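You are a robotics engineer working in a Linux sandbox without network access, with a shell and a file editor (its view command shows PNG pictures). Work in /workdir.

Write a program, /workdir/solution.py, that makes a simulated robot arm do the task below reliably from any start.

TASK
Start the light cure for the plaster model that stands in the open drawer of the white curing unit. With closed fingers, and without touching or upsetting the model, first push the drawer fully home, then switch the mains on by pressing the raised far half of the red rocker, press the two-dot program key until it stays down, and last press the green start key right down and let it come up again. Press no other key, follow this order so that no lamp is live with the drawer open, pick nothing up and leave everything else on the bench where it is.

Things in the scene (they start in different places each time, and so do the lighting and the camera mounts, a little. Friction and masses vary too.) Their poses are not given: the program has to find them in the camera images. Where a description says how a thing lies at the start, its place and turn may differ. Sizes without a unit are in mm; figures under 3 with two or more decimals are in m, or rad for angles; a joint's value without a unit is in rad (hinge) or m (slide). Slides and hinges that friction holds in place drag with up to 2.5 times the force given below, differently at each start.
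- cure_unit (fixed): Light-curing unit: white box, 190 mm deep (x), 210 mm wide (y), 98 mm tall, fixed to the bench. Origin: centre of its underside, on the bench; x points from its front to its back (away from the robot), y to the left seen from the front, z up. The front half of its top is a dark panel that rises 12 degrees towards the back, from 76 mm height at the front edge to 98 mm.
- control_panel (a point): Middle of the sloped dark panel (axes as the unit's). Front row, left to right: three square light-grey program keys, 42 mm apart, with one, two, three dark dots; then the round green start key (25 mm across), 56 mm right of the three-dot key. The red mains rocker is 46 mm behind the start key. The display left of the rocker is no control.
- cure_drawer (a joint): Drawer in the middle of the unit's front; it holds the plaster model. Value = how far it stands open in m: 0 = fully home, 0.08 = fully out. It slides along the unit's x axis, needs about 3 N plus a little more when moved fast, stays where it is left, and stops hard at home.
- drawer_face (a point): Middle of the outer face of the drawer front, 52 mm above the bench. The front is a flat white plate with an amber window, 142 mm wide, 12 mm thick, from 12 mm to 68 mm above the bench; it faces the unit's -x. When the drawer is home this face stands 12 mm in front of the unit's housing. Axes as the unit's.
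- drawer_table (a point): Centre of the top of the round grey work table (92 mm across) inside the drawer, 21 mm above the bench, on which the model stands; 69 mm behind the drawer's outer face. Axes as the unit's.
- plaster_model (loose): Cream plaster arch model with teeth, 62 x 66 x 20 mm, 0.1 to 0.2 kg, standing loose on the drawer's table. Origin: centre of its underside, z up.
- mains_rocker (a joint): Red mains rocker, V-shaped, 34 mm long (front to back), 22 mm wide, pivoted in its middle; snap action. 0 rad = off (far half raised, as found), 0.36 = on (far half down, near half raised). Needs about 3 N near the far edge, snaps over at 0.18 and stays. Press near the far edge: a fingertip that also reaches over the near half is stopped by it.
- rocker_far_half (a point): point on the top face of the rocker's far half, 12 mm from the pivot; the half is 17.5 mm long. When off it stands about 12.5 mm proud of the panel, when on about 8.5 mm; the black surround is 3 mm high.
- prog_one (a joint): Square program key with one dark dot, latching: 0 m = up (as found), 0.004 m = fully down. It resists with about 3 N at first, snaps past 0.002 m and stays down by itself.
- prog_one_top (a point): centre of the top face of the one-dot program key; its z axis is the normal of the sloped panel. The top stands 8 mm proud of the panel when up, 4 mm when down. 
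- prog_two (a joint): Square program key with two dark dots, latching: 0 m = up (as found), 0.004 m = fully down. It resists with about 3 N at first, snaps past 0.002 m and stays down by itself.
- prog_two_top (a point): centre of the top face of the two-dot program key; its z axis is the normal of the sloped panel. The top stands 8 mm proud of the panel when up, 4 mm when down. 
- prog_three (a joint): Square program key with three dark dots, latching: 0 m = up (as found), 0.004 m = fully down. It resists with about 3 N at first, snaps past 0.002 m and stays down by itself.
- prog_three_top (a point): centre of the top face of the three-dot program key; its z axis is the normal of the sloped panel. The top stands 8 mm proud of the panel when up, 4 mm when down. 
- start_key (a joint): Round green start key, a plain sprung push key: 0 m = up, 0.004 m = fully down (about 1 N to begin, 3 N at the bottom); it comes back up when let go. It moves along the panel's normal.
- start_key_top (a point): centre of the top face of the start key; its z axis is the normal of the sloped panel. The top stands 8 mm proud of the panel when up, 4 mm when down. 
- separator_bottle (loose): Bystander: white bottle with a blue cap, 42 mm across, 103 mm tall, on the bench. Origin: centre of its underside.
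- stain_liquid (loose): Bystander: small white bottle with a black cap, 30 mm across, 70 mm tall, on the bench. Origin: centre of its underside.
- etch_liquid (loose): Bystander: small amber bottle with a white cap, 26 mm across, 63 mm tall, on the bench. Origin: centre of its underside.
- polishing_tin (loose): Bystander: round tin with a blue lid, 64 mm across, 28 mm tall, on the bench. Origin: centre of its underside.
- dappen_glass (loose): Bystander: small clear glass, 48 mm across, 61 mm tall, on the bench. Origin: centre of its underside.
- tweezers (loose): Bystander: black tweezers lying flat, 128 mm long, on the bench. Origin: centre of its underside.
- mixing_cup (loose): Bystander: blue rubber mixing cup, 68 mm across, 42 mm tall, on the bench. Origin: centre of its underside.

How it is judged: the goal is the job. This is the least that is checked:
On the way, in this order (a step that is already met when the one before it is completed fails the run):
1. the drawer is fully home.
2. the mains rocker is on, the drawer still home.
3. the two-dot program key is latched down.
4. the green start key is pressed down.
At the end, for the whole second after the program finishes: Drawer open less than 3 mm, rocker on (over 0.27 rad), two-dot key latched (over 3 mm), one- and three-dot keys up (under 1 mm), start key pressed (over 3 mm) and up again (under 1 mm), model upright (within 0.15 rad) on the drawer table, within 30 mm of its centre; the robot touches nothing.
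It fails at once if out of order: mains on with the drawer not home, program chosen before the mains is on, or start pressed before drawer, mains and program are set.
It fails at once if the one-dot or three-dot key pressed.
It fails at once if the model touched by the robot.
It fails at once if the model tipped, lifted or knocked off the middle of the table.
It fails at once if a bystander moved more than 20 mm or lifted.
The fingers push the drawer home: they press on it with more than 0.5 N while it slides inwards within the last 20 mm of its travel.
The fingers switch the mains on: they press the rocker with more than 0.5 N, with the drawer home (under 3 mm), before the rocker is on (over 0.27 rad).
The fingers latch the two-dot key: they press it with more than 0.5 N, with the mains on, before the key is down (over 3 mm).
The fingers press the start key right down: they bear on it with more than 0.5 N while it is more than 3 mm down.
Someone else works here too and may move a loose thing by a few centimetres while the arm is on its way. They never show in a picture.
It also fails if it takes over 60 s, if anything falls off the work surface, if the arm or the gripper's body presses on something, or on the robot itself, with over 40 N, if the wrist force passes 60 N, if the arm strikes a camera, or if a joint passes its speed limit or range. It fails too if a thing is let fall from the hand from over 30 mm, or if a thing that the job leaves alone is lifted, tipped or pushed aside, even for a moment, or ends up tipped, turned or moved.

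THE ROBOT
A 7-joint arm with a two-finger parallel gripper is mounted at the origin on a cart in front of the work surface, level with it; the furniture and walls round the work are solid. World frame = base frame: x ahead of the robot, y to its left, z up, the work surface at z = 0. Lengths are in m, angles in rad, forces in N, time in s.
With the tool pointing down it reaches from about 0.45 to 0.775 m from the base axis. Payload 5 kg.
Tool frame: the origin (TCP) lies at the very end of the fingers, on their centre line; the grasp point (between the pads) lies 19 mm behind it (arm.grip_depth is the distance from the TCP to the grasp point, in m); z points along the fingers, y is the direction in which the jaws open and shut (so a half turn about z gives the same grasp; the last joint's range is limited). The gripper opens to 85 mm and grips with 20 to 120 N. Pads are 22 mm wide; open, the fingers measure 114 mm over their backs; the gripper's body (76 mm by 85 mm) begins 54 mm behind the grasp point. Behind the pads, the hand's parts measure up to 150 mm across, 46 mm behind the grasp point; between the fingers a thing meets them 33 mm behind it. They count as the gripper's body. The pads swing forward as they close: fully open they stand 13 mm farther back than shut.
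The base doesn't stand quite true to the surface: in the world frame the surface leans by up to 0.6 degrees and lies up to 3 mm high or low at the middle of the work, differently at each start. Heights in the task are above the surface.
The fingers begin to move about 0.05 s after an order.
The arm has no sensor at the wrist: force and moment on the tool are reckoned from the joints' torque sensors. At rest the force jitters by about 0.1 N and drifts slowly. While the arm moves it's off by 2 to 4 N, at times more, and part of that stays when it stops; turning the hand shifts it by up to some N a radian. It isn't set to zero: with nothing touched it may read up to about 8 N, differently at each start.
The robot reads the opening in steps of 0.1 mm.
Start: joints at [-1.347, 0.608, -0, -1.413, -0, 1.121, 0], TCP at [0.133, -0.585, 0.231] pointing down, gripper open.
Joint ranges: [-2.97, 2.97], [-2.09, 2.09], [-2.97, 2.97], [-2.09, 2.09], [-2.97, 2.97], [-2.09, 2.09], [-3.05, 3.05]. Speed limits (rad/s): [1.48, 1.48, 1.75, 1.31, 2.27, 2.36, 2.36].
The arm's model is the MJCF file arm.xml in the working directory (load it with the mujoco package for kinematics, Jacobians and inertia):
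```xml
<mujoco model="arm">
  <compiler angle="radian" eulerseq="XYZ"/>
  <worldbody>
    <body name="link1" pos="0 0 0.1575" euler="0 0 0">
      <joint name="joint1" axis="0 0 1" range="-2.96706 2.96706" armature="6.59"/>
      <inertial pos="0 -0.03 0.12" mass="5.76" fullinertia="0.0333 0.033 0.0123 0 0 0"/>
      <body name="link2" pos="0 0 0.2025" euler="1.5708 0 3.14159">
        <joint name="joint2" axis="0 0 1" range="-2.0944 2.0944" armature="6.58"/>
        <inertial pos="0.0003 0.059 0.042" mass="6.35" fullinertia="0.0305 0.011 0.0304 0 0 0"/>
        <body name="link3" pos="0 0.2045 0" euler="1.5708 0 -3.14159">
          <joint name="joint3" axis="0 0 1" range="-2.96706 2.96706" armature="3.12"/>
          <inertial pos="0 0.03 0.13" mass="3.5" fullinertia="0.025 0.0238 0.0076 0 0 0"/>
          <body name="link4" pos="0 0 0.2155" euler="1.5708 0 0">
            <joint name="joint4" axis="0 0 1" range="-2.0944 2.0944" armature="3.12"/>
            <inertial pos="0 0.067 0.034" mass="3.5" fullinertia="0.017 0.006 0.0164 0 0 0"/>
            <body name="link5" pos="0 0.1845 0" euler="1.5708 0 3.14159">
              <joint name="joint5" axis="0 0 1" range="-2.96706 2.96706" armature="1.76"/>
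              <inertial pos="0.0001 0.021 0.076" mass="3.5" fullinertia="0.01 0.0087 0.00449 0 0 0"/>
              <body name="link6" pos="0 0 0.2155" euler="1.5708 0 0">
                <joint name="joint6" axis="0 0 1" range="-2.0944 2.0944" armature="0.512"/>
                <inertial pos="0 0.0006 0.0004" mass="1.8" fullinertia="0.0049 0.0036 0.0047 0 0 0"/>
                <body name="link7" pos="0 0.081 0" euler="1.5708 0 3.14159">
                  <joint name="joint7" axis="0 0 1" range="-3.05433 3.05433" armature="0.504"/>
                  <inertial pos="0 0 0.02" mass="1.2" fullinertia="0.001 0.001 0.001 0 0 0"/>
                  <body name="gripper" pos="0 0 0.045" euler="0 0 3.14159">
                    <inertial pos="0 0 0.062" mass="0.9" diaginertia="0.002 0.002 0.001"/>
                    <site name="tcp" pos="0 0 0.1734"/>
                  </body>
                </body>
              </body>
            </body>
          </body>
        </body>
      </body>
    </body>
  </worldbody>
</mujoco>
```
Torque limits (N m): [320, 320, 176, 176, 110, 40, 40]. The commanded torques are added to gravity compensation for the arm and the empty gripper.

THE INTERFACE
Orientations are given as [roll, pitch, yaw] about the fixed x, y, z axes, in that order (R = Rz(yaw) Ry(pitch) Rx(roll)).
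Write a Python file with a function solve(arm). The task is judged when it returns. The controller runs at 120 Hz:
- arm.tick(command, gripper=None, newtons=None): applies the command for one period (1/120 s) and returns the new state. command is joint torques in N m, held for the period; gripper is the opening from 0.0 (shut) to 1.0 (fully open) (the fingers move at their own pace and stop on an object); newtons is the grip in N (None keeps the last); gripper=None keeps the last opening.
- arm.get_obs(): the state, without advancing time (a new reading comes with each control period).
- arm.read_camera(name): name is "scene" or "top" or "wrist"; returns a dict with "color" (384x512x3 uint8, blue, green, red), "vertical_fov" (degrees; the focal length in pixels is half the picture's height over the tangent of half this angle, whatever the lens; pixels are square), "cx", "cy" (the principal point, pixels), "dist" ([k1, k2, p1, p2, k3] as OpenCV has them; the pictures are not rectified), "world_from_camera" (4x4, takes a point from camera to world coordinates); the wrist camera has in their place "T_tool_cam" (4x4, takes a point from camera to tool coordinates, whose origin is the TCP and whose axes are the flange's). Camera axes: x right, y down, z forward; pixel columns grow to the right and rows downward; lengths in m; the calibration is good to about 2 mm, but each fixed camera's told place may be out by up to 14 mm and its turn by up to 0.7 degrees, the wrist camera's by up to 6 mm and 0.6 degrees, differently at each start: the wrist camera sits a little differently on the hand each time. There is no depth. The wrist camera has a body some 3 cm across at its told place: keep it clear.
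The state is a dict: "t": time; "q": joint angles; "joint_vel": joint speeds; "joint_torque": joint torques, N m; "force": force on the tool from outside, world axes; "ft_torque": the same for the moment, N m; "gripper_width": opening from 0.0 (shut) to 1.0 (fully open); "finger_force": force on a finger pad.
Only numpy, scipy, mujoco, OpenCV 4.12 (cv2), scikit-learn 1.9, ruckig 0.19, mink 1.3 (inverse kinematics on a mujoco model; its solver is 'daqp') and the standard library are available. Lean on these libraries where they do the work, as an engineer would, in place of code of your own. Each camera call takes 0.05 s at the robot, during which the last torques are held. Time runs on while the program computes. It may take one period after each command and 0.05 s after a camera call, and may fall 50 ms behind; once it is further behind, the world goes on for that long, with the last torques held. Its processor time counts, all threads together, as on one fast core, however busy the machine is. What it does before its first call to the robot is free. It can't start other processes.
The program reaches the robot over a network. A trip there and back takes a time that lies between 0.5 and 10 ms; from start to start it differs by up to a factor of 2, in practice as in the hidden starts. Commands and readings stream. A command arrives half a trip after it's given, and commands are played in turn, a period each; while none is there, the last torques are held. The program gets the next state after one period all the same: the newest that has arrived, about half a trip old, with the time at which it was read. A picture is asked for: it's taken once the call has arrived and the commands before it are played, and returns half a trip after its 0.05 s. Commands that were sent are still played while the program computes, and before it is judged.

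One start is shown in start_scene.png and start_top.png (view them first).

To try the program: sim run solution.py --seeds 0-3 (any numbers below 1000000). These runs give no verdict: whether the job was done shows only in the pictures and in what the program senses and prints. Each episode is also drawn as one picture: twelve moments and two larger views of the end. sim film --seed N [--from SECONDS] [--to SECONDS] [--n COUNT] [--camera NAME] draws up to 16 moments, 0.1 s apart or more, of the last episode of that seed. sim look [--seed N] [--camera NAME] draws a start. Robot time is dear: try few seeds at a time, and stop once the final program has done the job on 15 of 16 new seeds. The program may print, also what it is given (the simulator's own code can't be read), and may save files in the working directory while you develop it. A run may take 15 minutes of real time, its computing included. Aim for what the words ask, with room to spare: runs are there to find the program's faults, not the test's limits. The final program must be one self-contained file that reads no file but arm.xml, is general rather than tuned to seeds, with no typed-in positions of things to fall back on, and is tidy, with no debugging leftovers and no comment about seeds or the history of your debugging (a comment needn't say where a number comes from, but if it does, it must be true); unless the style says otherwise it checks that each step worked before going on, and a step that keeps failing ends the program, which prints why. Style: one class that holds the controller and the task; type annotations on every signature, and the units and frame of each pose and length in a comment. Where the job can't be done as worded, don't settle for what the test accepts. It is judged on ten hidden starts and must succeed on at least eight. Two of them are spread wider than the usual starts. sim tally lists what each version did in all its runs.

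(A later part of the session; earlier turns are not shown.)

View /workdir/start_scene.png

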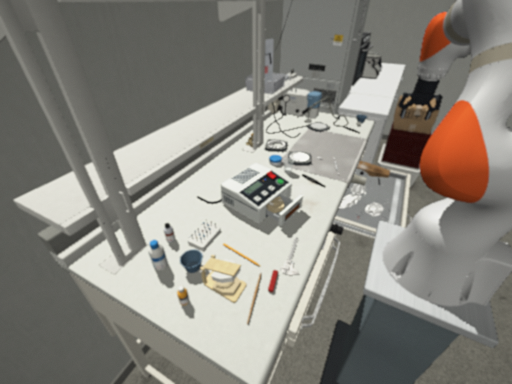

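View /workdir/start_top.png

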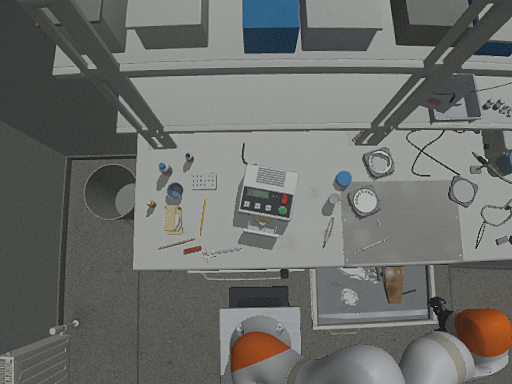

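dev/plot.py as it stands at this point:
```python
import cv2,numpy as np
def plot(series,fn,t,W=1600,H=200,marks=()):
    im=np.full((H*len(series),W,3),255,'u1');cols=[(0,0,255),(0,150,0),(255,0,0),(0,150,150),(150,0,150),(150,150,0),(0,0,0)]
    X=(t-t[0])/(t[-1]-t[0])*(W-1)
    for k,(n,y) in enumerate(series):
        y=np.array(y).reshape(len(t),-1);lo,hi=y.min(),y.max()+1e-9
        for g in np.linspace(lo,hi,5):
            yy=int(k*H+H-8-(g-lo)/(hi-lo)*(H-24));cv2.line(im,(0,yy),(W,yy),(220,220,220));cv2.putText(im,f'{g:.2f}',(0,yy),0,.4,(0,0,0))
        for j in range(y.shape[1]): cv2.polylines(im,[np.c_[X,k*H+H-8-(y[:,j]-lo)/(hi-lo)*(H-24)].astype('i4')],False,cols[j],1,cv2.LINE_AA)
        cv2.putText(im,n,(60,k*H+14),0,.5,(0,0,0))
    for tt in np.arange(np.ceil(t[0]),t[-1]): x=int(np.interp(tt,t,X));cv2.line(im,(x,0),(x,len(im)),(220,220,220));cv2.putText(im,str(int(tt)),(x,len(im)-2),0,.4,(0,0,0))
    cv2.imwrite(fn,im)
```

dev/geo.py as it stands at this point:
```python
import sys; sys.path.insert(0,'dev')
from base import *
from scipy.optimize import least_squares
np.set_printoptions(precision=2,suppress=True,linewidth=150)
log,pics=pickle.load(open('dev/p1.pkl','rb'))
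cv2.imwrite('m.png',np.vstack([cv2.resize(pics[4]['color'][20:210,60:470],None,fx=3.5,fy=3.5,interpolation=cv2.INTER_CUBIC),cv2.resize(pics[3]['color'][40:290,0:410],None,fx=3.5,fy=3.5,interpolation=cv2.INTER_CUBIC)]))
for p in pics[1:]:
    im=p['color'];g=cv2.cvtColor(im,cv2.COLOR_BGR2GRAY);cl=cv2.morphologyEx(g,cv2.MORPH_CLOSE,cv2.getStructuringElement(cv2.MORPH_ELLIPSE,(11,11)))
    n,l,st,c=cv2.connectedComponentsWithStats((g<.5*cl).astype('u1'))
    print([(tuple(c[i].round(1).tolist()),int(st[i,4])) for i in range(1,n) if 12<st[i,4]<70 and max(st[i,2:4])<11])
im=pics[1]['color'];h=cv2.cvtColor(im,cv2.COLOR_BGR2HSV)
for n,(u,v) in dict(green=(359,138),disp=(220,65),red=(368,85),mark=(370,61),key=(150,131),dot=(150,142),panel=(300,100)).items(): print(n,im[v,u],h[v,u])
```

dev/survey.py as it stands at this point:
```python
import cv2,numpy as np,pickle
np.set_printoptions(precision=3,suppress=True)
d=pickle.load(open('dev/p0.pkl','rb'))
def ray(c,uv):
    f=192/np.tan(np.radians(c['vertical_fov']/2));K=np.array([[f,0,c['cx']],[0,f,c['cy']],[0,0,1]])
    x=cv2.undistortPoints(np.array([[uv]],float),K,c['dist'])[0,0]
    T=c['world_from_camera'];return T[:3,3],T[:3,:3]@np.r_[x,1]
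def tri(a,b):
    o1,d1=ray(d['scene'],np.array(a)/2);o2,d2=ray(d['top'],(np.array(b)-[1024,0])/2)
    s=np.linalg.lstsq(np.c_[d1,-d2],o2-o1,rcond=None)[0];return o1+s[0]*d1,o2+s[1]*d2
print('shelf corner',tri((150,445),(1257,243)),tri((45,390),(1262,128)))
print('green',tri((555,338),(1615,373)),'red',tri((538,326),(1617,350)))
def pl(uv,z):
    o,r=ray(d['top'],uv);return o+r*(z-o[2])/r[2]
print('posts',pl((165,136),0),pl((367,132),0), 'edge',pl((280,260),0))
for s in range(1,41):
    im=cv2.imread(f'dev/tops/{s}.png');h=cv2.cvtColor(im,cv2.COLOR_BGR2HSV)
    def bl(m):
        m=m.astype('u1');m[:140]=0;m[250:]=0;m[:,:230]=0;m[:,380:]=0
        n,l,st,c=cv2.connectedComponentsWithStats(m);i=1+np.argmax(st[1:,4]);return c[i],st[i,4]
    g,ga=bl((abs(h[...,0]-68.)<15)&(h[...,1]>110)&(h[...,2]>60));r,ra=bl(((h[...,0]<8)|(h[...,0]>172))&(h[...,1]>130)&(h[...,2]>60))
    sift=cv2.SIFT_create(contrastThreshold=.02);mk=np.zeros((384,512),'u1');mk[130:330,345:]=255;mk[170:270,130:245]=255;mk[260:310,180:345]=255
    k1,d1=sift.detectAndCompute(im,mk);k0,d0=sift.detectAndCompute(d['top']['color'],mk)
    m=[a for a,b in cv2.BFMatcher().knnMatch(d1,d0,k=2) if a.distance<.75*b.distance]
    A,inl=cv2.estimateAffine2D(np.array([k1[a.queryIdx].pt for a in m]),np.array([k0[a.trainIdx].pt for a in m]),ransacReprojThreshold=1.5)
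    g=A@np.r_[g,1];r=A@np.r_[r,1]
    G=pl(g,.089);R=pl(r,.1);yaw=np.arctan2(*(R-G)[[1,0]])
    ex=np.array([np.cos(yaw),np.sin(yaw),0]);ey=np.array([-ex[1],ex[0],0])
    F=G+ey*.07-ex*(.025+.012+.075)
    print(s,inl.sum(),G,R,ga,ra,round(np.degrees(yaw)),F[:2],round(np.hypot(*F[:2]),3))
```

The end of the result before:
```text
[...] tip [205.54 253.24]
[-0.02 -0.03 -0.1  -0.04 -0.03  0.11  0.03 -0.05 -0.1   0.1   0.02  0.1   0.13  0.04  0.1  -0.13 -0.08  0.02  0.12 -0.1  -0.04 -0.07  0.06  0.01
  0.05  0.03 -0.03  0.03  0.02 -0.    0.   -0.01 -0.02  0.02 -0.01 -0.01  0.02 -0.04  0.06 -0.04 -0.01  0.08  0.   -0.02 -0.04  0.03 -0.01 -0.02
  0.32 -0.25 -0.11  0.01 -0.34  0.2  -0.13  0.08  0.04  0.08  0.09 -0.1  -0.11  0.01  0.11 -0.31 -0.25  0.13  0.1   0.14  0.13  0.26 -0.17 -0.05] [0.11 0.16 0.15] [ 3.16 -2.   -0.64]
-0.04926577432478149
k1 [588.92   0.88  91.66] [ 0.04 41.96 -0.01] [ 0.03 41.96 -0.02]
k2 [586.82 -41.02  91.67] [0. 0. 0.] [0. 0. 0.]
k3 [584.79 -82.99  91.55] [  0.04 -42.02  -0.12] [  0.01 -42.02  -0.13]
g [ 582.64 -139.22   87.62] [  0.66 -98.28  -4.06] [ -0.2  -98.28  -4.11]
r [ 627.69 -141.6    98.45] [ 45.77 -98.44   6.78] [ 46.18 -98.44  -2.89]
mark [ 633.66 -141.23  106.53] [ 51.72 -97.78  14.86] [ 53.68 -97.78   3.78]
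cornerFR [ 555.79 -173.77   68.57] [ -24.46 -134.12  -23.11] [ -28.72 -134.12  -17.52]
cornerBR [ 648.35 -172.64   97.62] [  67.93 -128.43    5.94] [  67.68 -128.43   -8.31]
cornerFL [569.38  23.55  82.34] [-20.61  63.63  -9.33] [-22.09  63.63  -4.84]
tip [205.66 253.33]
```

```bash
cd /workdir; cat > solution.py <<'E'
"""Start the light cure: push the drawer home, then press mains, two-dot key and start.

A fixed camera finds the unit roughly. Three wrist pictures of its panel then give the
unit's pose and the wrist camera's true mounting in one least-squares fit. Each push runs
slowly to a hard stop, and is checked by where it stopped and by how the panel then looks.

Lengths are in m, angles in rad, forces in N, times in s. A pose `a_from_b` is a 4x4 matrix
that takes points from frame b to frame a. Frames:
  world   the robot's base: x ahead, y left, z up.
  tool    at the TCP: z along the fingers, y across the jaws, x towards the wrist camera.
  camera  x right, y down, z forward.
  unit    centre of the unit's underside: x to its back, y left, z up.
  panel   on the sloped panel, where the key row crosses the unit's centre line:
          x up the slope, y left, z the panel's normal.
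"""

from collections.abc import Iterator
from typing import Any

import cv2
import mink
import mujoco
import numpy as np
from ruckig import InputParameter, Ruckig, Trajectory
from scipy.optimize import least_squares
from scipy.spatial.transform import Rotation

Array = np.ndarray
Picture = dict[str, Any]  # as from arm.read_camera, plus "K" and, if wrist, "world_from_tool"


class CureStarter:
    """The arm's controller and the task."""

    # Arm.
    PERIOD = 1 / 120  # s
    KP, KD = 400.0, 32.0  # 1/s^2, 1/s: joint acceleration per position and speed error
    JOINT_SPEED = 0.65 * np.array([1.48, 1.48, 1.75, 1.31, 2.27, 2.36, 2.36])  # rad/s
    WRIST_TO_TCP = 0.2994  # m, along tool z
    MIN_WRIST_RADIUS = 0.44  # m from the base axis; keeps the elbow inside its range
    PAD_SIDE = np.array([0.011, 0.0, -0.016])  # m, tool: meets the drawer front's top edge
    TIP_EDGE = np.array([0.0, 0.007, 0.0])  # m, tool: the edge that meets the sloped keys

    # Unit.
    SLOPE = np.radians(12.0)  # rad, of the panel
    PANEL_ORIGIN = np.array([-0.0666, 0.0, 0.082])  # m, unit
    DRAWER_EDGE = np.array([-0.107, 0.0, 0.068])  # m, unit: top of the drawer's face at home
    DRAWER_TRAVEL = 0.08  # m, along unit x
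    KEY_TRAVEL = 0.004  # m, along panel z
    LANDMARKS = {  # m, panel, with every control as found
        "one": np.array([0.0, 0.074, 0.008]),  # centres of the keys' dots
        "two": np.array([0.0, 0.032, 0.008]),
        "three": np.array([0.0, -0.010, 0.008]),
        "green": np.array([0.0, -0.066, 0.004]),  # centres of the coloured bodies
        "red": np.array([0.046, -0.066, 0.005]),
        "mark": np.array([0.0537, -0.066, 0.0118]),  # white bar on the rocker's far half
    }
    DOT_COUNTS = {"one": 1, "two": 2, "three": 3}
    DOT_PITCH, DOT_RADIUS = 0.0056, 0.0018  # m, on a key's top
    MARK_SIZE = (0.007, 0.0016)  # m, along panel x and y
    PRESS_POINTS = {  # m, panel: where TIP_EDGE is when the control is right down
        "rocker": np.array([0.064, -0.066, 0.0085]),
        "two": np.array([0.003, 0.032, 0.004]),
        "start": np.array([0.001, -0.066, 0.004]),
    }

    # Task.
    VIEWS = {"front": (0.0, 0.0), "right": (-1.3, 0.26), "left": (np.pi / 2, 0.26)}  # turn, tip
    VIEW_AIM = np.array([0.018, 0.035, 0.15])  # m, tool: the panel's origin in a view
    DRAWER_FORCE, KEY_FORCE, BUMP_FORCE = 18.0, 12.0, 20.0  # N that end a move
    ATTEMPTS = 3

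    def __init__(self, arm: Any) -> None:
        self.arm = arm
        self.model = mujoco.MjModel.from_xml_path("arm.xml")
        self.model.opt.gravity[:] = 0.0  # the robot adds gravity compensation itself
        self.model.opt.disableflags |= mujoco.mjtDisableBit.mjDSBL_CONSTRAINT
        self.data = mujoco.MjData(self.model)
        self.configuration = mink.Configuration(self.model)
        self.tool_task = mink.FrameTask("tcp", "site", position_cost=1.0, orientation_cost=0.3)
        self.elbow_task = mink.PostureTask(self.model, cost=[0, 0, 0.05, 0, 0, 0, 0])
        self.elbow_task.set_target(np.zeros(7))
        self.limits = [mink.ConfigurationLimit(self.model, min_distance_from_limits=0.03)]

        self.unit_from_panel = self._pose(self.PANEL_ORIGIN, [0.0, -self.SLOPE, 0.0])
        self.unit = np.zeros(6)  # position (m) and rotation vector (rad) of the unit, world
        self.mount = np.zeros(6)  # the same for the true wrist camera, in its told frame
        self.sightings: list[tuple[Picture, dict[str, Array]]] = []  # landmark pixels

        self.state = arm.get_obs()
        self.q_ref = np.array(self.state["q"])  # rad
        self.v_ref = np.zeros(7)  # rad/s

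    # ---------------------------------------------------------------- geometry

    @staticmethod
    def _pose(position: Any, rotation_vector: Any) -> Array:
        """Pose from a position (m) and a rotation vector (rad), both in the parent frame."""
        pose = np.eye(4)
        pose[:3, :3] = Rotation.from_rotvec(rotation_vector).as_matrix()
        pose[:3, 3] = position
        return pose

    @staticmethod
    def _apply(a_from_b: Array, points: Array) -> Array:
        """Points (m) in frame a, given in frame b."""
        return points @ a_from_b[:3, :3].T + a_from_b[:3, 3]

    def _world_from_unit(self) -> Array:
        return self._pose(self.unit[:3], self.unit[3:])

    def _world_from_panel(self) -> Array:
        return self._world_from_unit() @ self.unit_from_panel

    def _world_from_tool(self, q: Array) -> Array:
        """The tool's pose at joint angles q (rad)."""
        self.configuration.update(q)
        return self.configuration.get_transform_frame_to_world("tcp", "site").as_matrix()

    def _place(self, tool_point: Array, target: Array, turn: float, tip: float = 0.0) -> Array:
        """world_from_tool that puts tool_point (m, tool) on target (m, world).

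        The fingers point down, with tool x turned by `turn` (rad) from unit x, and the wrist
        tipped by `tip` (rad) towards the camera's side. Close to the base the wrist also
        leans outwards, as far as the elbow needs.
        """
        rotation = Rotation.from_euler("xyz", [np.pi, tip, self.unit[5] + turn])
        wrist = target - rotation.apply(tool_point + [0.0, 0.0, self.WRIST_TO_TCP])
        radius = np.hypot(wrist[0], wrist[1])
        lean = np.arcsin(max(0.0, self.MIN_WRIST_RADIUS - radius) / (wrist[2] - target[2]))
        axis = np.array([-wrist[1], wrist[0], 0.0]) / radius
        rotation = Rotation.from_rotvec(lean * axis) * rotation
        return self._pose(target - rotation.apply(tool_point), rotation.as_rotvec())

    def _solve_ik(self, world_from_tool: Array, q: Array, steps: int) -> Array:
        """Joint angles (rad) for a tool pose, sought from q (rad)."""
        self.configuration.update(q)
        self.tool_task.set_target(mink.SE3.from_matrix(world_from_tool))
        tasks = [self.tool_task, self.elbow_task]
        for _ in range(steps):
            step = mink.solve_ik(self.configuration, tasks, 1.0, "daqp", 1e-5, limits=self.limits)
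            self.configuration.integrate_inplace(step / max(1.0, np.abs(step).max() / 0.3), 1.0)
        return self.configuration.q.copy()

    # ---------------------------------------------------------------- control

    def _tick(self, q: Array, v: Array, a: Array) -> None:
        """Track joint angles, speeds and accelerations (rad, s) for a period, fingers shut."""
        self.data.qpos[:] = self.state["q"]
        self.data.qvel[:] = v
        # The reading is about a period old, so it is compared with the previous reference.
        self.data.qacc[:] = (
            a
            + self.KP * (self.q_ref - self.state["q"])
            + self.KD * (self.v_ref - self.state["joint_vel"])
        )
        mujoco.mj_inverse(self.model, self.data)
        self.q_ref, self.v_ref = q, v
        self.state = self.arm.tick(self.data.qfrc_inverse.copy(), gripper=0.0)

    def _hold(self, seconds: float) -> Array:
        """Stand still; returns the mean force on the tool (N, world)."""
        forces = []
        for _ in range(round(seconds / self.PERIOD)):
            self._tick(self.q_ref, np.zeros(7), np.zeros(7))
            forces.append(self.state["force"])
        return np.mean(forces, axis=0)

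    def _profile(self, start: Any, goal: Any, speed: Any, accel: float) -> Iterator[Array]:
        """Position, speed and acceleration in each period of a smooth rest-to-rest move."""
        dofs = len(start)
        request = InputParameter(dofs)
        request.current_position, request.target_position = list(start), list(goal)
        request.max_velocity = list(speed)
        request.max_acceleration, request.max_jerk = [accel] * dofs, [8 * accel] * dofs
        trajectory = Trajectory(dofs)
        Ruckig(dofs).calculate(request, trajectory)
        for t in np.arange(self.PERIOD, trajectory.duration + self.PERIOD, self.PERIOD):
            yield np.array(trajectory.at_time(min(t, trajectory.duration)))

    def _move(self, world_from_tool: Array) -> None:
        """Joint move to a tool pose, for use above everything on the bench."""
        guess = self.q_ref.copy()
        guess[0] = np.arctan2(world_from_tool[1, 3], world_from_tool[0, 3])
        goal = self._solve_ik(world_from_tool, guess, steps=25)
        if np.abs(self._world_from_tool(goal) - world_from_tool).max() > 0.002:
            raise RuntimeError("the unit is out of the arm's reach")
        for q, v, a in self._profile(self.q_ref, goal, self.JOINT_SPEED, 3.0):
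            self._tick(q, v, a)

    def _glide(self, world_from_tool: Array, speed: float, stop_force: float = np.inf) -> bool:
        """Straight move (m/s) to a tool pose; True if stop_force (N) against it ended it."""
        unloaded = self._hold(0.05)
        start = mink.SE3.from_matrix(self._world_from_tool(self.q_ref))
        goal = mink.SE3.from_matrix(world_from_tool)
        offset = goal.translation() - start.translation()  # m, world
        length = np.linalg.norm(offset)
        for (distance,), _, _ in self._profile([0.0], [length], [speed], 0.6):
            pose = start.interpolate(goal, np.clip(distance / length, 0.0, 1.0)).as_matrix()
            pose[:3, 3] = start.translation() + offset * distance / length
            q = self._solve_ik(pose, self.q_ref, steps=2)
            v = (q - self.q_ref) / self.PERIOD
            self._tick(q, v, np.clip((v - self.v_ref) / self.PERIOD, -4.0, 4.0))
            if (unloaded - self.state["force"]) @ offset / length > stop_force:
                return True
        return False

    def _approach(self, world_from_tool: Array, speed: float) -> None:
        """Straight move (m/s) that should meet nothing solid; backs out and gives up if so."""
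        start = self._world_from_tool(self.q_ref)
        if self._glide(world_from_tool, speed, self.BUMP_FORCE):
            self._glide(start, speed)
            raise RuntimeError("the fingers met something solid on their way")

    # ---------------------------------------------------------------- vision

    def _photograph(self, camera: str) -> Picture:
        self._hold(0.15)
        picture = dict(self.arm.read_camera(camera))
        focal = picture["color"].shape[0] / 2 / np.tan(np.radians(picture["vertical_fov"]) / 2)
        picture["K"] = np.array([[focal, 0, picture["cx"]], [0, focal, picture["cy"]], [0, 0, 1]])
        if camera == "wrist":
            picture["world_from_tool"] = self._world_from_tool(self.state["q"])
        self.state = self.arm.get_obs()
        return picture

    def _view(self, view: str) -> Picture:
        """Take a wrist picture of the panel from one of VIEWS."""
        self._move(self._place(self.VIEW_AIM, self._world_from_panel()[:3, 3], *self.VIEWS[view]))
        return self._photograph("wrist")

    def _world_from_camera(self, picture: Picture) -> Array:
        if "world_from_tool" not in picture:
            return picture["world_from_camera"]
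        correction = self._pose(self.mount[:3], self.mount[3:])
        return picture["world_from_tool"] @ picture["T_tool_cam"] @ correction

    def _project(self, picture: Picture, points: Array) -> Array:
        """Pixels of points (m, panel)."""
        pose = np.linalg.solve(self._world_from_camera(picture), self._world_from_panel())
        x, y, z = self._apply(pose, points).T
        pixels, _ = cv2.projectPoints(
            np.column_stack([x, y, z]), np.zeros(3), np.zeros(3), picture["K"], picture["dist"]
        )
        return pixels[:, 0]

    def _blobs(self, picture: Picture, mask: Array, name: str) -> list[tuple[Array, Array]]:
        """Pixel and place (m, world; at the landmark's height) of each key-sized blob."""
        height = self._apply(self.unit_from_panel, self.LANDMARKS[name])[2]  # m, world
        camera = self._world_from_camera(picture)
        _, _, stats, centres = cv2.connectedComponentsWithStats(mask.astype(np.uint8))
        blobs = []
        for area, pixel in zip(stats[1:, cv2.CC_STAT_AREA], centres[1:]):
            point = cv2.undistortPoints(pixel[None, None], picture["K"], picture["dist"])[0, 0]
            ray = camera[:3, :3] @ np.append(point, 1.0)
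            depth = (height - camera[2, 3]) / ray[2]  # m, along camera z
            if depth > 0 and 1.2e-4 < area * (depth / picture["K"][0, 0]) ** 2 < 1.8e-3:  # m^2
                blobs.append((pixel, camera[:3, 3] + depth * ray))
        return blobs

    def _find_colours(self, picture: Picture) -> dict[str, tuple[Array, Array]]:
        """The green and red blobs that lie as far apart as start key and rocker, if any."""
        hue, saturation, value = cv2.split(cv2.cvtColor(picture["color"], cv2.COLOR_BGR2HSV))
        vivid = (saturation > 100) & (value > 40)
        greens = self._blobs(picture, vivid & (hue > 50) & (hue < 85), "green")
        reds = self._blobs(picture, vivid & ((hue < 9) | (hue > 170)), "red")
        spacing = np.linalg.norm(self.LANDMARKS["red"] - self.LANDMARKS["green"])  # m
        best, least = {}, 0.012  # m, allowed error of the spacing
        for green in greens:
            for red in reds:
                error = abs(np.linalg.norm(red[1] - green[1]) - spacing)
                if error < least:
                    best, least = {"green": green, "red": red}, error
        return best

    def _find_print(self, picture: Picture, name: str) -> Array | None:
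        """Pixel of a key's dots or the rocker's bar, matched near its expected place."""
        step = 0.0002  # m per pixel of the rectified patch, whose rows run along panel x
        x, y = np.mgrid[-30:31, -45:46] * step
        if name == "mark":
            template = (abs(x) < self.MARK_SIZE[0] / 2) & (abs(y) < self.MARK_SIZE[1] / 2)
        else:
            count = self.DOT_COUNTS[name]
            dots = (np.arange(count) - (count - 1) / 2) * self.DOT_PITCH
            template = np.any([np.hypot(x, y - dot) < self.DOT_RADIUS for dot in dots], axis=0)
        template = cv2.GaussianBlur(template.astype(np.float32), (0, 0), 2.0)

        # Small-scale contrast of the log brightness ignores the lighting and broad shadows.
        brightness = np.log(picture["color"][..., 1].astype(np.float32) + 10.0)
        operation = cv2.MORPH_TOPHAT if name == "mark" else cv2.MORPH_BLACKHAT
        contrast = cv2.morphologyEx(brightness, operation, np.ones((9, 9), np.uint8))

        reach = 50  # patch pixels searched to each side
        half = (np.array(template.shape) // 2 + reach) * step  # m, along panel x and y
        signs = np.array([[-1, -1], [-1, 1], [1, 1], [1, -1]])
        corners = self.LANDMARKS[name] + np.column_stack([signs * half, np.zeros(4)])
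        patch_corners = np.float32((signs + 1) * half / step)[:, ::-1].copy()
        picture_from_patch = cv2.getPerspectiveTransform(
            patch_corners, np.float32(self._project(picture, corners))
        )
        size = (template.shape[1] + 2 * reach, template.shape[0] + 2 * reach)
        patch = cv2.warpPerspective(
            contrast, picture_from_patch, size, flags=cv2.INTER_LINEAR | cv2.WARP_INVERSE_MAP
        )
        _, score, _, peak = cv2.minMaxLoc(cv2.matchTemplate(patch, template, cv2.TM_CCOEFF_NORMED))
        if score < 0.7:
            return None
        centre = np.add(peak, np.array(template.shape[::-1]) // 2).astype(float)
        return cv2.perspectiveTransform(centre[None, None], picture_from_patch)[0, 0]

    def _find_prints(self, picture: Picture) -> dict[str, Array]:
        """Pixels of those printed landmarks that can be made out."""
        found = {name: self._find_print(picture, name) for name in (*self.DOT_COUNTS, "mark")}
        return {name: pixel for name, pixel in found.items() if pixel is not None}

    def _fit(self) -> float:
        """Fit the unit's pose and the camera's mount to the sightings; returns RMS pixels."""
        spread = np.array([1, 1, 0.003, 0.007, 0.007, 1] + [0.004] * 3 + [0.007] * 3)  # m, rad

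        def residuals(parameters: Array) -> Array:
            self.unit, self.mount = parameters[:6].copy(), parameters[6:].copy()
            errors = []
            for picture, pixels in self.sightings:
                points = np.array([self.LANDMARKS[name] for name in pixels])
                noise = [[1.0 if name in ("green", "red") else 0.3] for name in pixels]  # pixels
                errors.append((self._project(picture, points) - list(pixels.values())) / noise)
            return np.concatenate([np.vstack(errors).ravel(), parameters / spread])

        start = np.concatenate([self.unit, self.mount])
        result = least_squares(residuals, start, loss="soft_l1", x_scale=0.01, max_nfev=12, ftol=1e-4)
        return 0.3 * float(np.sqrt(np.mean(residuals(result.x)[: -len(spread)] ** 2)))

    def _sunk(self, names: tuple[str, ...]) -> dict[str, float]:
        """How far (m, along panel -z) each named landmark lies below its place as found."""
        depths: dict[str, float] = {}
        for view in ("left", "right"):
            picture = self._view(view)
            pixels = {name: blob[0] for name, blob in self._find_colours(picture).items()}
            pixels |= self._find_prints(picture)
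            for name in (set(names) & set(pixels)) - set(depths):
                up, down = self._project(picture, self.LANDMARKS[name] - [[0, 0, 0], [0, 0, 0.004]])
                depths[name] = 0.004 * (pixels[name] - up) @ (down - up) / np.sum((down - up) ** 2)
            if len(depths) == len(names):
                return depths
        raise RuntimeError(f"cannot see {sorted(set(names) - set(depths))} to check the press")

    # ---------------------------------------------------------------- task

    def find_unit(self) -> None:
        """Rough pose of the unit from a fixed camera."""
        for camera in ("top", "scene") * self.ATTEMPTS:
            blobs = self._find_colours(self._photograph(camera))
            if blobs:
                green, red = blobs["green"][1], blobs["red"][1]  # m, world
                self.unit[5] = np.arctan2(red[1] - green[1], red[0] - green[0])
                self.unit[:2] += (green - self._apply(self._world_from_panel(), self.LANDMARKS["green"]))[:2]
                return
        raise RuntimeError("no fixed camera shows the start key and the rocker")

    def survey_panel(self) -> None:
        """Exact pose of the unit, and mount of the wrist camera, from all VIEWS."""
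        for _ in range(self.ATTEMPTS):
            self.sightings = []
            for view in self.VIEWS:
                picture = self._view(view)
                pixels = {name: blob[0] for name, blob in self._find_colours(picture).items()}
                if not pixels:
                    break
                self.sightings.append((picture, pixels))
                self._fit()  # brings the printed landmarks within reach of the search
                self._hold(0.03)
                pixels |= self._find_prints(picture)
                error = self._fit()
                if len(pixels) < 4:
                    break
            else:
                if error < 0.6:
                    return
        raise RuntimeError("the wrist pictures do not match the control panel")

    def close_drawer(self) -> None:
        """Push the drawer with the side of the pads until it stops hard at home."""
        world_from_unit = self._world_from_unit()

        def at(gap: float, height: float = 0.0) -> Array:
            """world_from_tool `gap` before and `height` above DRAWER_EDGE (m, unit axes)."""
            target = self._apply(world_from_unit, self.DRAWER_EDGE + [-gap, 0.0, height])
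            return self._place(self.PAD_SIDE, target, turn=0.0)

        clear = self.DRAWER_TRAVEL + 0.012  # m: in front of the drawer however far out it is
        self._move(at(clear, height=0.08))
        self._approach(at(clear), speed=0.12)
        self._approach(at(0.008), speed=0.04)
        for _ in range(self.ATTEMPTS):
            stopped = self._glide(at(-0.015), 0.012, self.DRAWER_FORCE)
            self._hold(0.15)
            pad = self._apply(self._world_from_tool(self.state["q"]), self.PAD_SIDE)  # m, world
            gap = self.DRAWER_EDGE[0] - self._apply(np.linalg.inv(world_from_unit), pad)[0]  # m
            print(f"drawer: {'stopped' if stopped else 'no stop'} {1000 * gap:+.1f} mm from home")
            self._glide(at(max(gap, 0.0) + 0.015), 0.06)
            if stopped and abs(gap) < 0.0025:
                self._approach(at(0.015, height=0.1), speed=0.2)
                return
        raise RuntimeError("the drawer does not stop at home")

    def _press(self, control: str) -> bool:
        """Press a control along the panel's normal; True if it stopped at its full depth."""
        world_from_panel = self._world_from_panel()
        bottom = self.PRESS_POINTS[control]

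        def at(height: float) -> Array:
            """world_from_tool `height` (m, panel z) above the control's lowest place."""
            target = self._apply(world_from_panel, bottom + [0.0, 0.0, height])
            return self._place(self.TIP_EDGE, target, turn=np.pi / 2)

        self._move(at(0.045))
        self._approach(at(0.011), speed=0.1)
        stopped = self._glide(at(-0.008), 0.012, self.KEY_FORCE)
        self._hold(0.25)
        tip = self._apply(self._world_from_tool(self.state["q"]), self.TIP_EDGE)  # m, world
        short = self._apply(np.linalg.inv(world_from_panel), tip)[2] - bottom[2]  # m
        print(f"{control}: {'stopped' if stopped else 'no stop'} {1000 * short:+.1f} mm from down")
        self._glide(at(0.045), 0.08)
        return stopped and abs(short) < 0.002

    def operate(self, control: str, expected: dict[str, tuple[float, float]]) -> None:
        """Press a control until each landmark has sunk by its expected range (m, panel -z)."""
        for _ in range(self.ATTEMPTS):
            bottomed = self._press(control)
            sunk = self._sunk(tuple(expected))
            print("  sunk, mm:", {name: round(1000 * float(sunk[name]), 1) for name in expected})
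            if bottomed and all(low < sunk[name] < high for name, (low, high) in expected.items()):
                return
        raise RuntimeError(f"pressing '{control}' does not leave the panel as it should be")

    def run(self) -> None:
        up, down = (-0.002, 0.002), (0.002, 0.006)  # m, along panel -z
        try:
            self.find_unit()
            self.survey_panel()
            self.close_drawer()
            self.operate("rocker", {"mark": (0.0015, 0.006)})
            self.operate("two", {"one": up, "two": down, "three": up})
            self.operate("start", {"green": up, "two": down})
            print("The cure is started.")
        except RuntimeError as reason:
            print(f"Stopped: {reason}.")
        self._hold(0.3)


def solve(arm: Any) -> None:
    CureStarter(arm).run()
E
cat > dev/wrap.py <<'E'

import pickle,time,os
class _Rec:
    def __init__(s,arm): s.a=arm; s.log=[]; s.pics=[]; s.c=None
    def get_obs(s): return s.a.get_obs()
    def tick(s,tau,**k):
        o=s.a.tick(tau,**k); s.log.append((o,s.c.q_ref.copy(),np.array(tau))); return o
    def read_camera(s,n):
        p=s.a.read_camera(n); s.pics.append((n,p,s.c.state['q'],s.c.state['t'])); return p
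def solve(arm):
    r=_Rec(arm); c=CureStarter(r); r.c=c
    try: c.run()
    finally:
        print('unit',np.round(c.unit,4),'mount',np.round(c.mount,4),[len(p) for _,p in c.sightings])
        n=len(os.listdir('dev/rec')); print('rec',n)
        pickle.dump((r.log,r.pics,c.unit,c.mount),open(f'dev/rec/{n}.pkl','wb'))
E
mkdir -p dev/rec
cat > dev/off.py <<'E'
import sys,pickle,time; sys.path.insert(0,'.')
from solution import *
np.set_printoptions(precision=4,suppress=True,linewidth=160)
log,pics=pickle.load(open('dev/p1.pkl','rb'))
class A:
    def get_obs(s): return {'q':np.array([-1.347,0.608,0,-1.413,0,1.121,0]),'joint_vel':np.zeros(7),'force':np.zeros(3)}
    def tick(s,*a,**k): return s.get_obs()
    def read_camera(s,n): return s.p
a=A();c=CureStarter(a);a.p=pics[0];c.find_unit();print(c.unit)
for p in [pics[1],pics[3],pics[4]]:
    a.p=p;P=c._photograph('wrist');P['world_from_tool']=p['T']
    t=time.time();px={n:b[0] for n,b in c._find_colours(P).items()};c.sightings.append((P,px));c._fit();t1=time.time();px|=c._find_prints(P);t2=time.time();print(c._fit(),px,c.unit,c.mount,t1-t,t2-t1,time.time()-t2)
for v in c.VIEWS:
    P['world_from_tool']=c._place(c.VIEW_AIM,c._world_from_panel()[:3,3],*c.VIEWS[v]);print(v,c._world_from_camera(P)[:3,3],P['world_from_tool'][:3,3],c._project(P,np.array(list(c.LANDMARKS.values()))).round().tolist())
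# top-camera search on the sampled starts
for s in range(1,41):
    P=dict(pics[0]);P['color']=cv2.imread(f'dev/tops/{s}.png');a.p=P;b=c._find_colours(c._photograph('top'))
    print(s,b and round(1e3*np.linalg.norm(b['red'][1]-b['green'][1])),end='; ')
E
python dev/off.py
```

```text
[ 0.6421 -0.0578  0.      0.      0.     -0.0439]
0.09740780608170442 {'green': array([358.5192, 138.766 ]), 'red': array([366.7838,  71.3858]), 'one': array([150.0851, 141.8639]), 'two': array([212.4671, 141.0838]), 'three': array([275.8533, 140.8193]), 'mark': array([370.049 ,  61.5404])} [ 0.6507 -0.072   0.0006 -0.     -0.0002 -0.0467] [ 0.0002 -0.0002  0.0011 -0.0006 -0.0004 -0.0005] 0.05840158462524414 0.026639699935913086 0.058017730712890625
0.10997752797604288 {'green': array([263.6353, 244.6376]), 'red': array([324.2049, 229.4375]), 'one': array([182.9022,  58.6677]), 'two': array([208.7492, 119.9928]), 'three': array([233.2334, 177.1743]), 'mark': array([334.394 , 230.3642])} [ 0.6535 -0.0762  0.0005  0.0004  0.0003 -0.0472] [ 0.0034 -0.0028  0.0001  0.0006  0.0025  0.0005] 0.07400774955749512 0.019263744354248047 0.05957508087158203
0.11411691870978984 {'green': array([379.2077, 155.1622]), 'red': array([391.2541,  74.2184]), 'one': array([129.2818, 159.1426]), 'two': array([204.1585, 158.5008]), 'three': array([280.4401, 158.0777]), 'mark': array([396.406 ,  62.9742])} [ 0.6535 -0.0763  0.0005 -0.      0.0005 -0.0474] [ 0.0032 -0.0029  0.0002  0.0003  0.0034  0.0007] 0.044388532638549805 0.01962447166442871 0.055006980895996094
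front [ 0.6503 -0.0587  0.3739] [ 0.5707 -0.0373  0.2325] [[170.0, 155.0], [232.0, 155.0], [293.0, 155.0], [373.0, 152.0], [383.0, 88.0], [387.0, 79.0]]
right [ 0.6339 -0.2013  0.348 ] [ 0.6258 -0.086   0.2321] [[252.0, 238.0], [268.0, 194.0], [285.0, 143.0], [311.0, 61.0], [240.0, 45.0], [229.0, 46.0]]
left [0.576  0.0629 0.348 ] [ 0.553  -0.0503  0.2321] [[279.0, 45.0], [278.0, 111.0], [276.0, 168.0], [275.0, 229.0], [335.0, 237.0], [345.0, 244.0]]
1 46; 2 44; 3 45; 4 46; 5 44; 6 45; 7 46; 8 45; 9 45; 10 44; 11 46; 12 44; 13 46; 14 45; 15 46; 16 46; 17 46; 18 45; 19 45; 20 44; 21 44; 22 44; 23 44; 24 46; 25 44; 26 45; 27 44; 28 46; 29 44; 30 45; 31 46; 32 45; 33 45; 34 45; 35 46; 36 45; 37 45; 38 46; 39 45; 40 46;
```

```bash
cd /workdir; cat solution.py dev/wrap.py > dev/run.py; sim run dev/run.py --seeds 1; cat > dev/show.py <<'E'
import sys,pickle; sys.path[:0]=['.','dev']
from solution import *
from plot import plot
log,pics,unit,mount=pickle.load(open(f'dev/rec/{sys.argv[1]}.pkl','rb'))
class A:
    def get_obs(s): return log[0][0]
c=CureStarter(A());c.unit=unit;c.mount=mount
t0,t1=(float(sys.argv[2]),float(sys.argv[3])) if len(sys.argv)>2 else (0,99)
log=[l for l in log if t0<l[0]['t']<t1]
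t=np.array([l[0]['t'] for l in log]);U=np.linalg.inv(c._world_from_unit())
P=np.array([(U@c._world_from_tool(l[0]['q']))[:3,3] for l in log]);R=np.array([(U@c._world_from_tool(l[1]))[:3,3] for l in log])
plot([('tcp unit mm',1e3*P.clip(-.25,.25)),('err mm',1e3*(P-R)),('F',[l[0]['force'] for l in log]),('tau',[l[2] for l in log]),('v',[l[0]['joint_vel'] for l in log])],'m2.png',t)
ims=[p[1]['color'] for p in pics if p[0]=='wrist'];ims+=[ims[0]*0]*(-len(ims)%3)
cv2.imwrite('m.png',np.vstack([np.hstack(ims[i:i+3]) for i in range(0,len(ims),3)]))
E
python dev/show.py 0
```

View /workdir/m.png

View /workdir/m2.png

```text
seed 1: ran (19.85 s)
  peaks (forces smoothed over 0.04 s; joint_speed as a share of its limit): {'wrist_N': 30.44, 'joint_speed': 0.65}
  printed:
    drawer: stopped +4.5 mm from home
    drawer: stopped +4.7 mm from home
    drawer: stopped +4.7 mm from home
    Stopped: the drawer does not stop at home.
    unit [ 0.6531 -0.0762  0.0008  0.0013  0.0033 -0.0492] mount [ 0.003  -0.0026 -0.0002  0.0003  0.0035  0.0025] [6, 6, 6]
    rec 0
seed 1 drawn, picture: /workdir/pics/film_3_1.png
1 run
```

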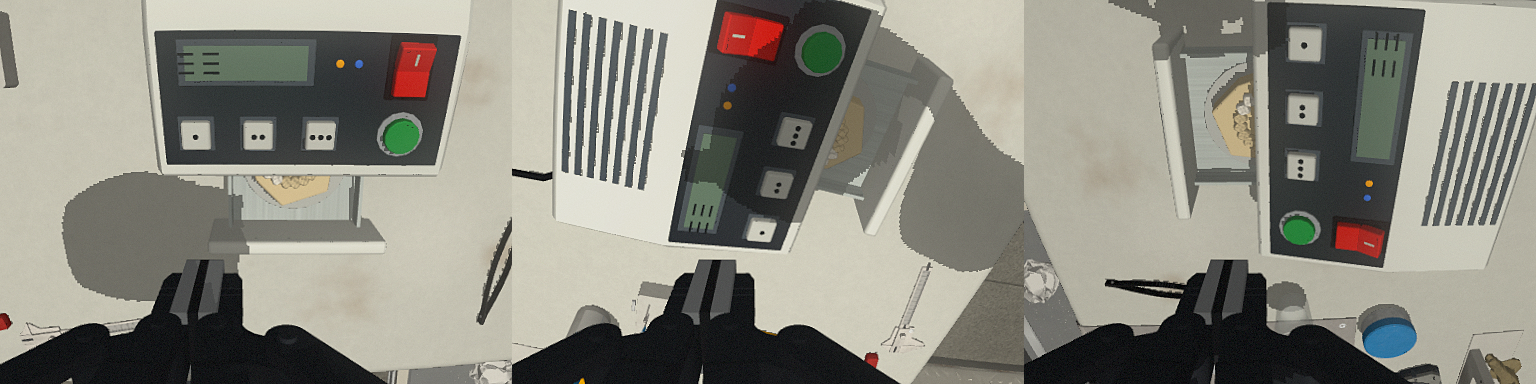

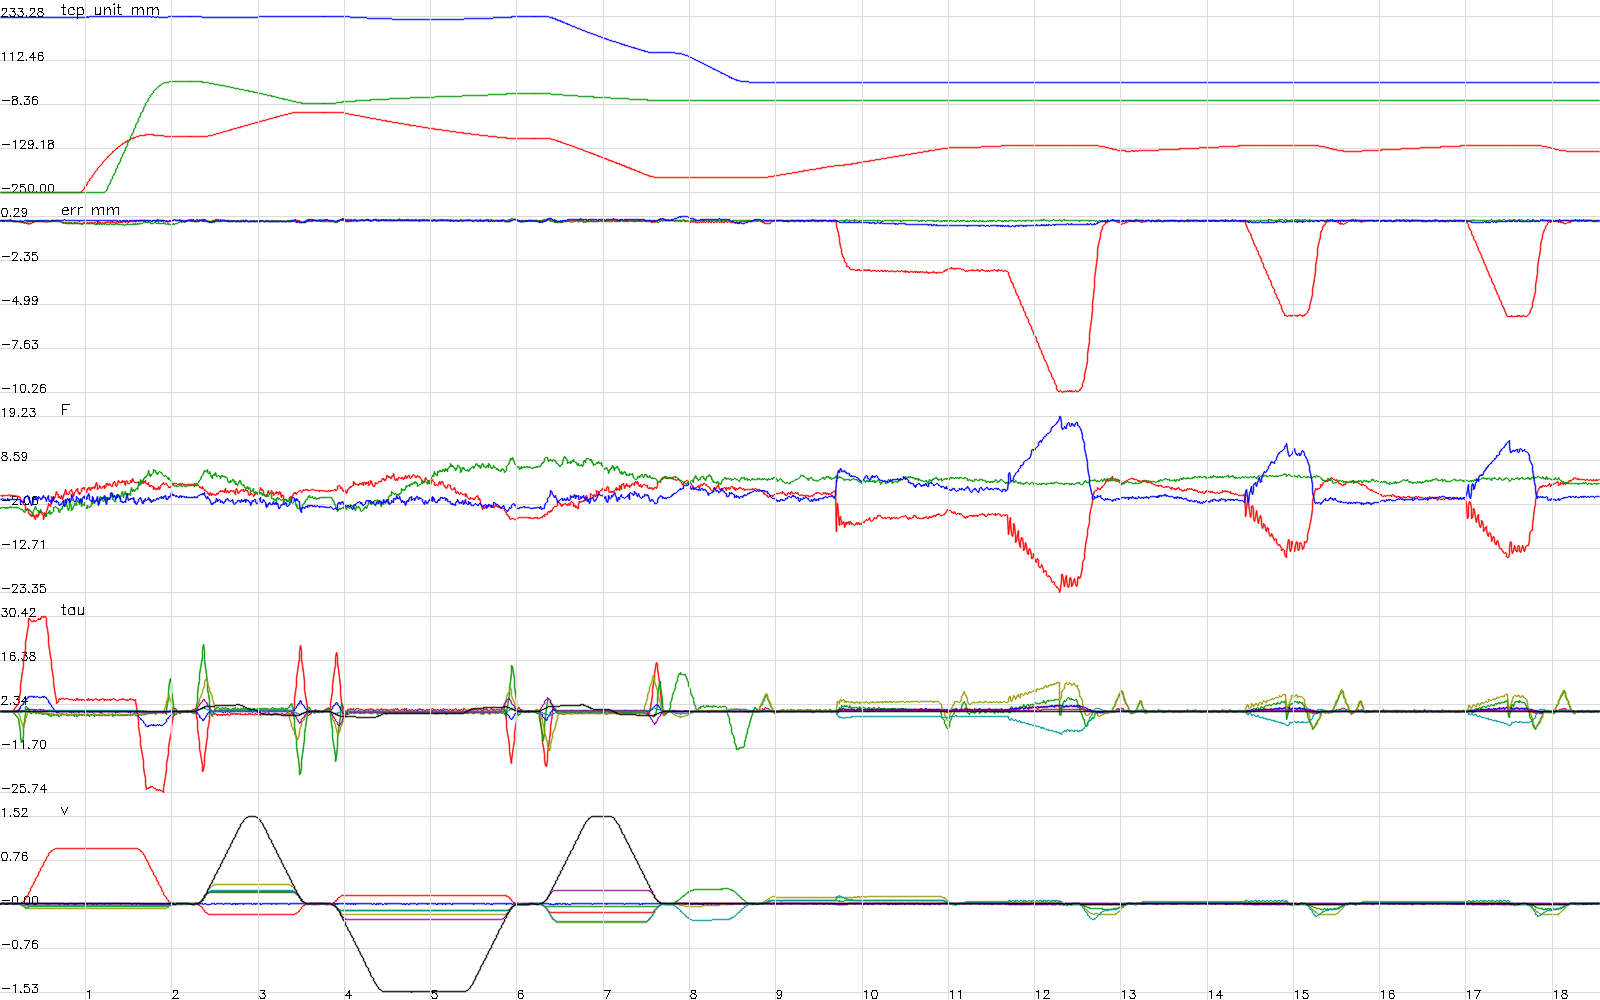

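```bash
cd /workdir; cat > dev/ortho.py <<'E'
import sys,pickle; sys.path[:0]=['.','dev']
from solution import *
log,pics,unit,mount=pickle.load(open(f'dev/rec/{sys.argv[1]}.pkl','rb'))
class A:
    def get_obs(s): return log[0][0]
c=CureStarter(A());c.unit=unit;c.mount=mount;z=float(sys.argv[2]);out=[]
for k in map(int,sys.argv[3:]):
    n,p,q,t=pics[k];p=dict(p);f=192/np.tan(np.radians(p['vertical_fov']/2));p['K']=np.array([[f,0,p['cx']],[0,f,p['cy']],[0,0,1]]);p['world_from_tool']=c._world_from_tool(q)
    print(np.linalg.inv(c._world_from_unit())@c._world_from_camera(p)[:,3])
    x,y=np.meshgrid(np.arange(-40,-190,-.25)/1e3,np.arange(120,-120,-.25)/1e3,indexing='ij')
    uv=c._project(p,c._apply(np.linalg.inv(c.unit_from_panel),np.c_[x.ravel(),y.ravel(),np.full(x.size,z)])).reshape(*x.shape,2).astype('f4')
    im=cv2.remap(p['color'],uv,None,cv2.INTER_CUBIC)
    for xx in (-95,-107): cv2.line(im,(0,(-40-xx)*4),(960,(-40-xx)*4),(0,0,255))
    for yy in (105,-105,71,-71): cv2.line(im,((120-yy)*4,0),((120-yy)*4,600),(255,0,0))
    out.append(im)
cv2.imwrite('m.png',np.hstack(out))
E
python dev/ortho.py 0 0.076 1 3; sim film --seed 1 --from 9 --to 19 --n 6
```

View /workdir/m.png

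View /workdir/pics/film_3_1.png

```text
[-0.01735031  0.0358051   0.37285543  1.        ]
[-0.08525286  0.1357848   0.34715319  1.        ]
picture: /workdir/pics/part_0_1.png
```

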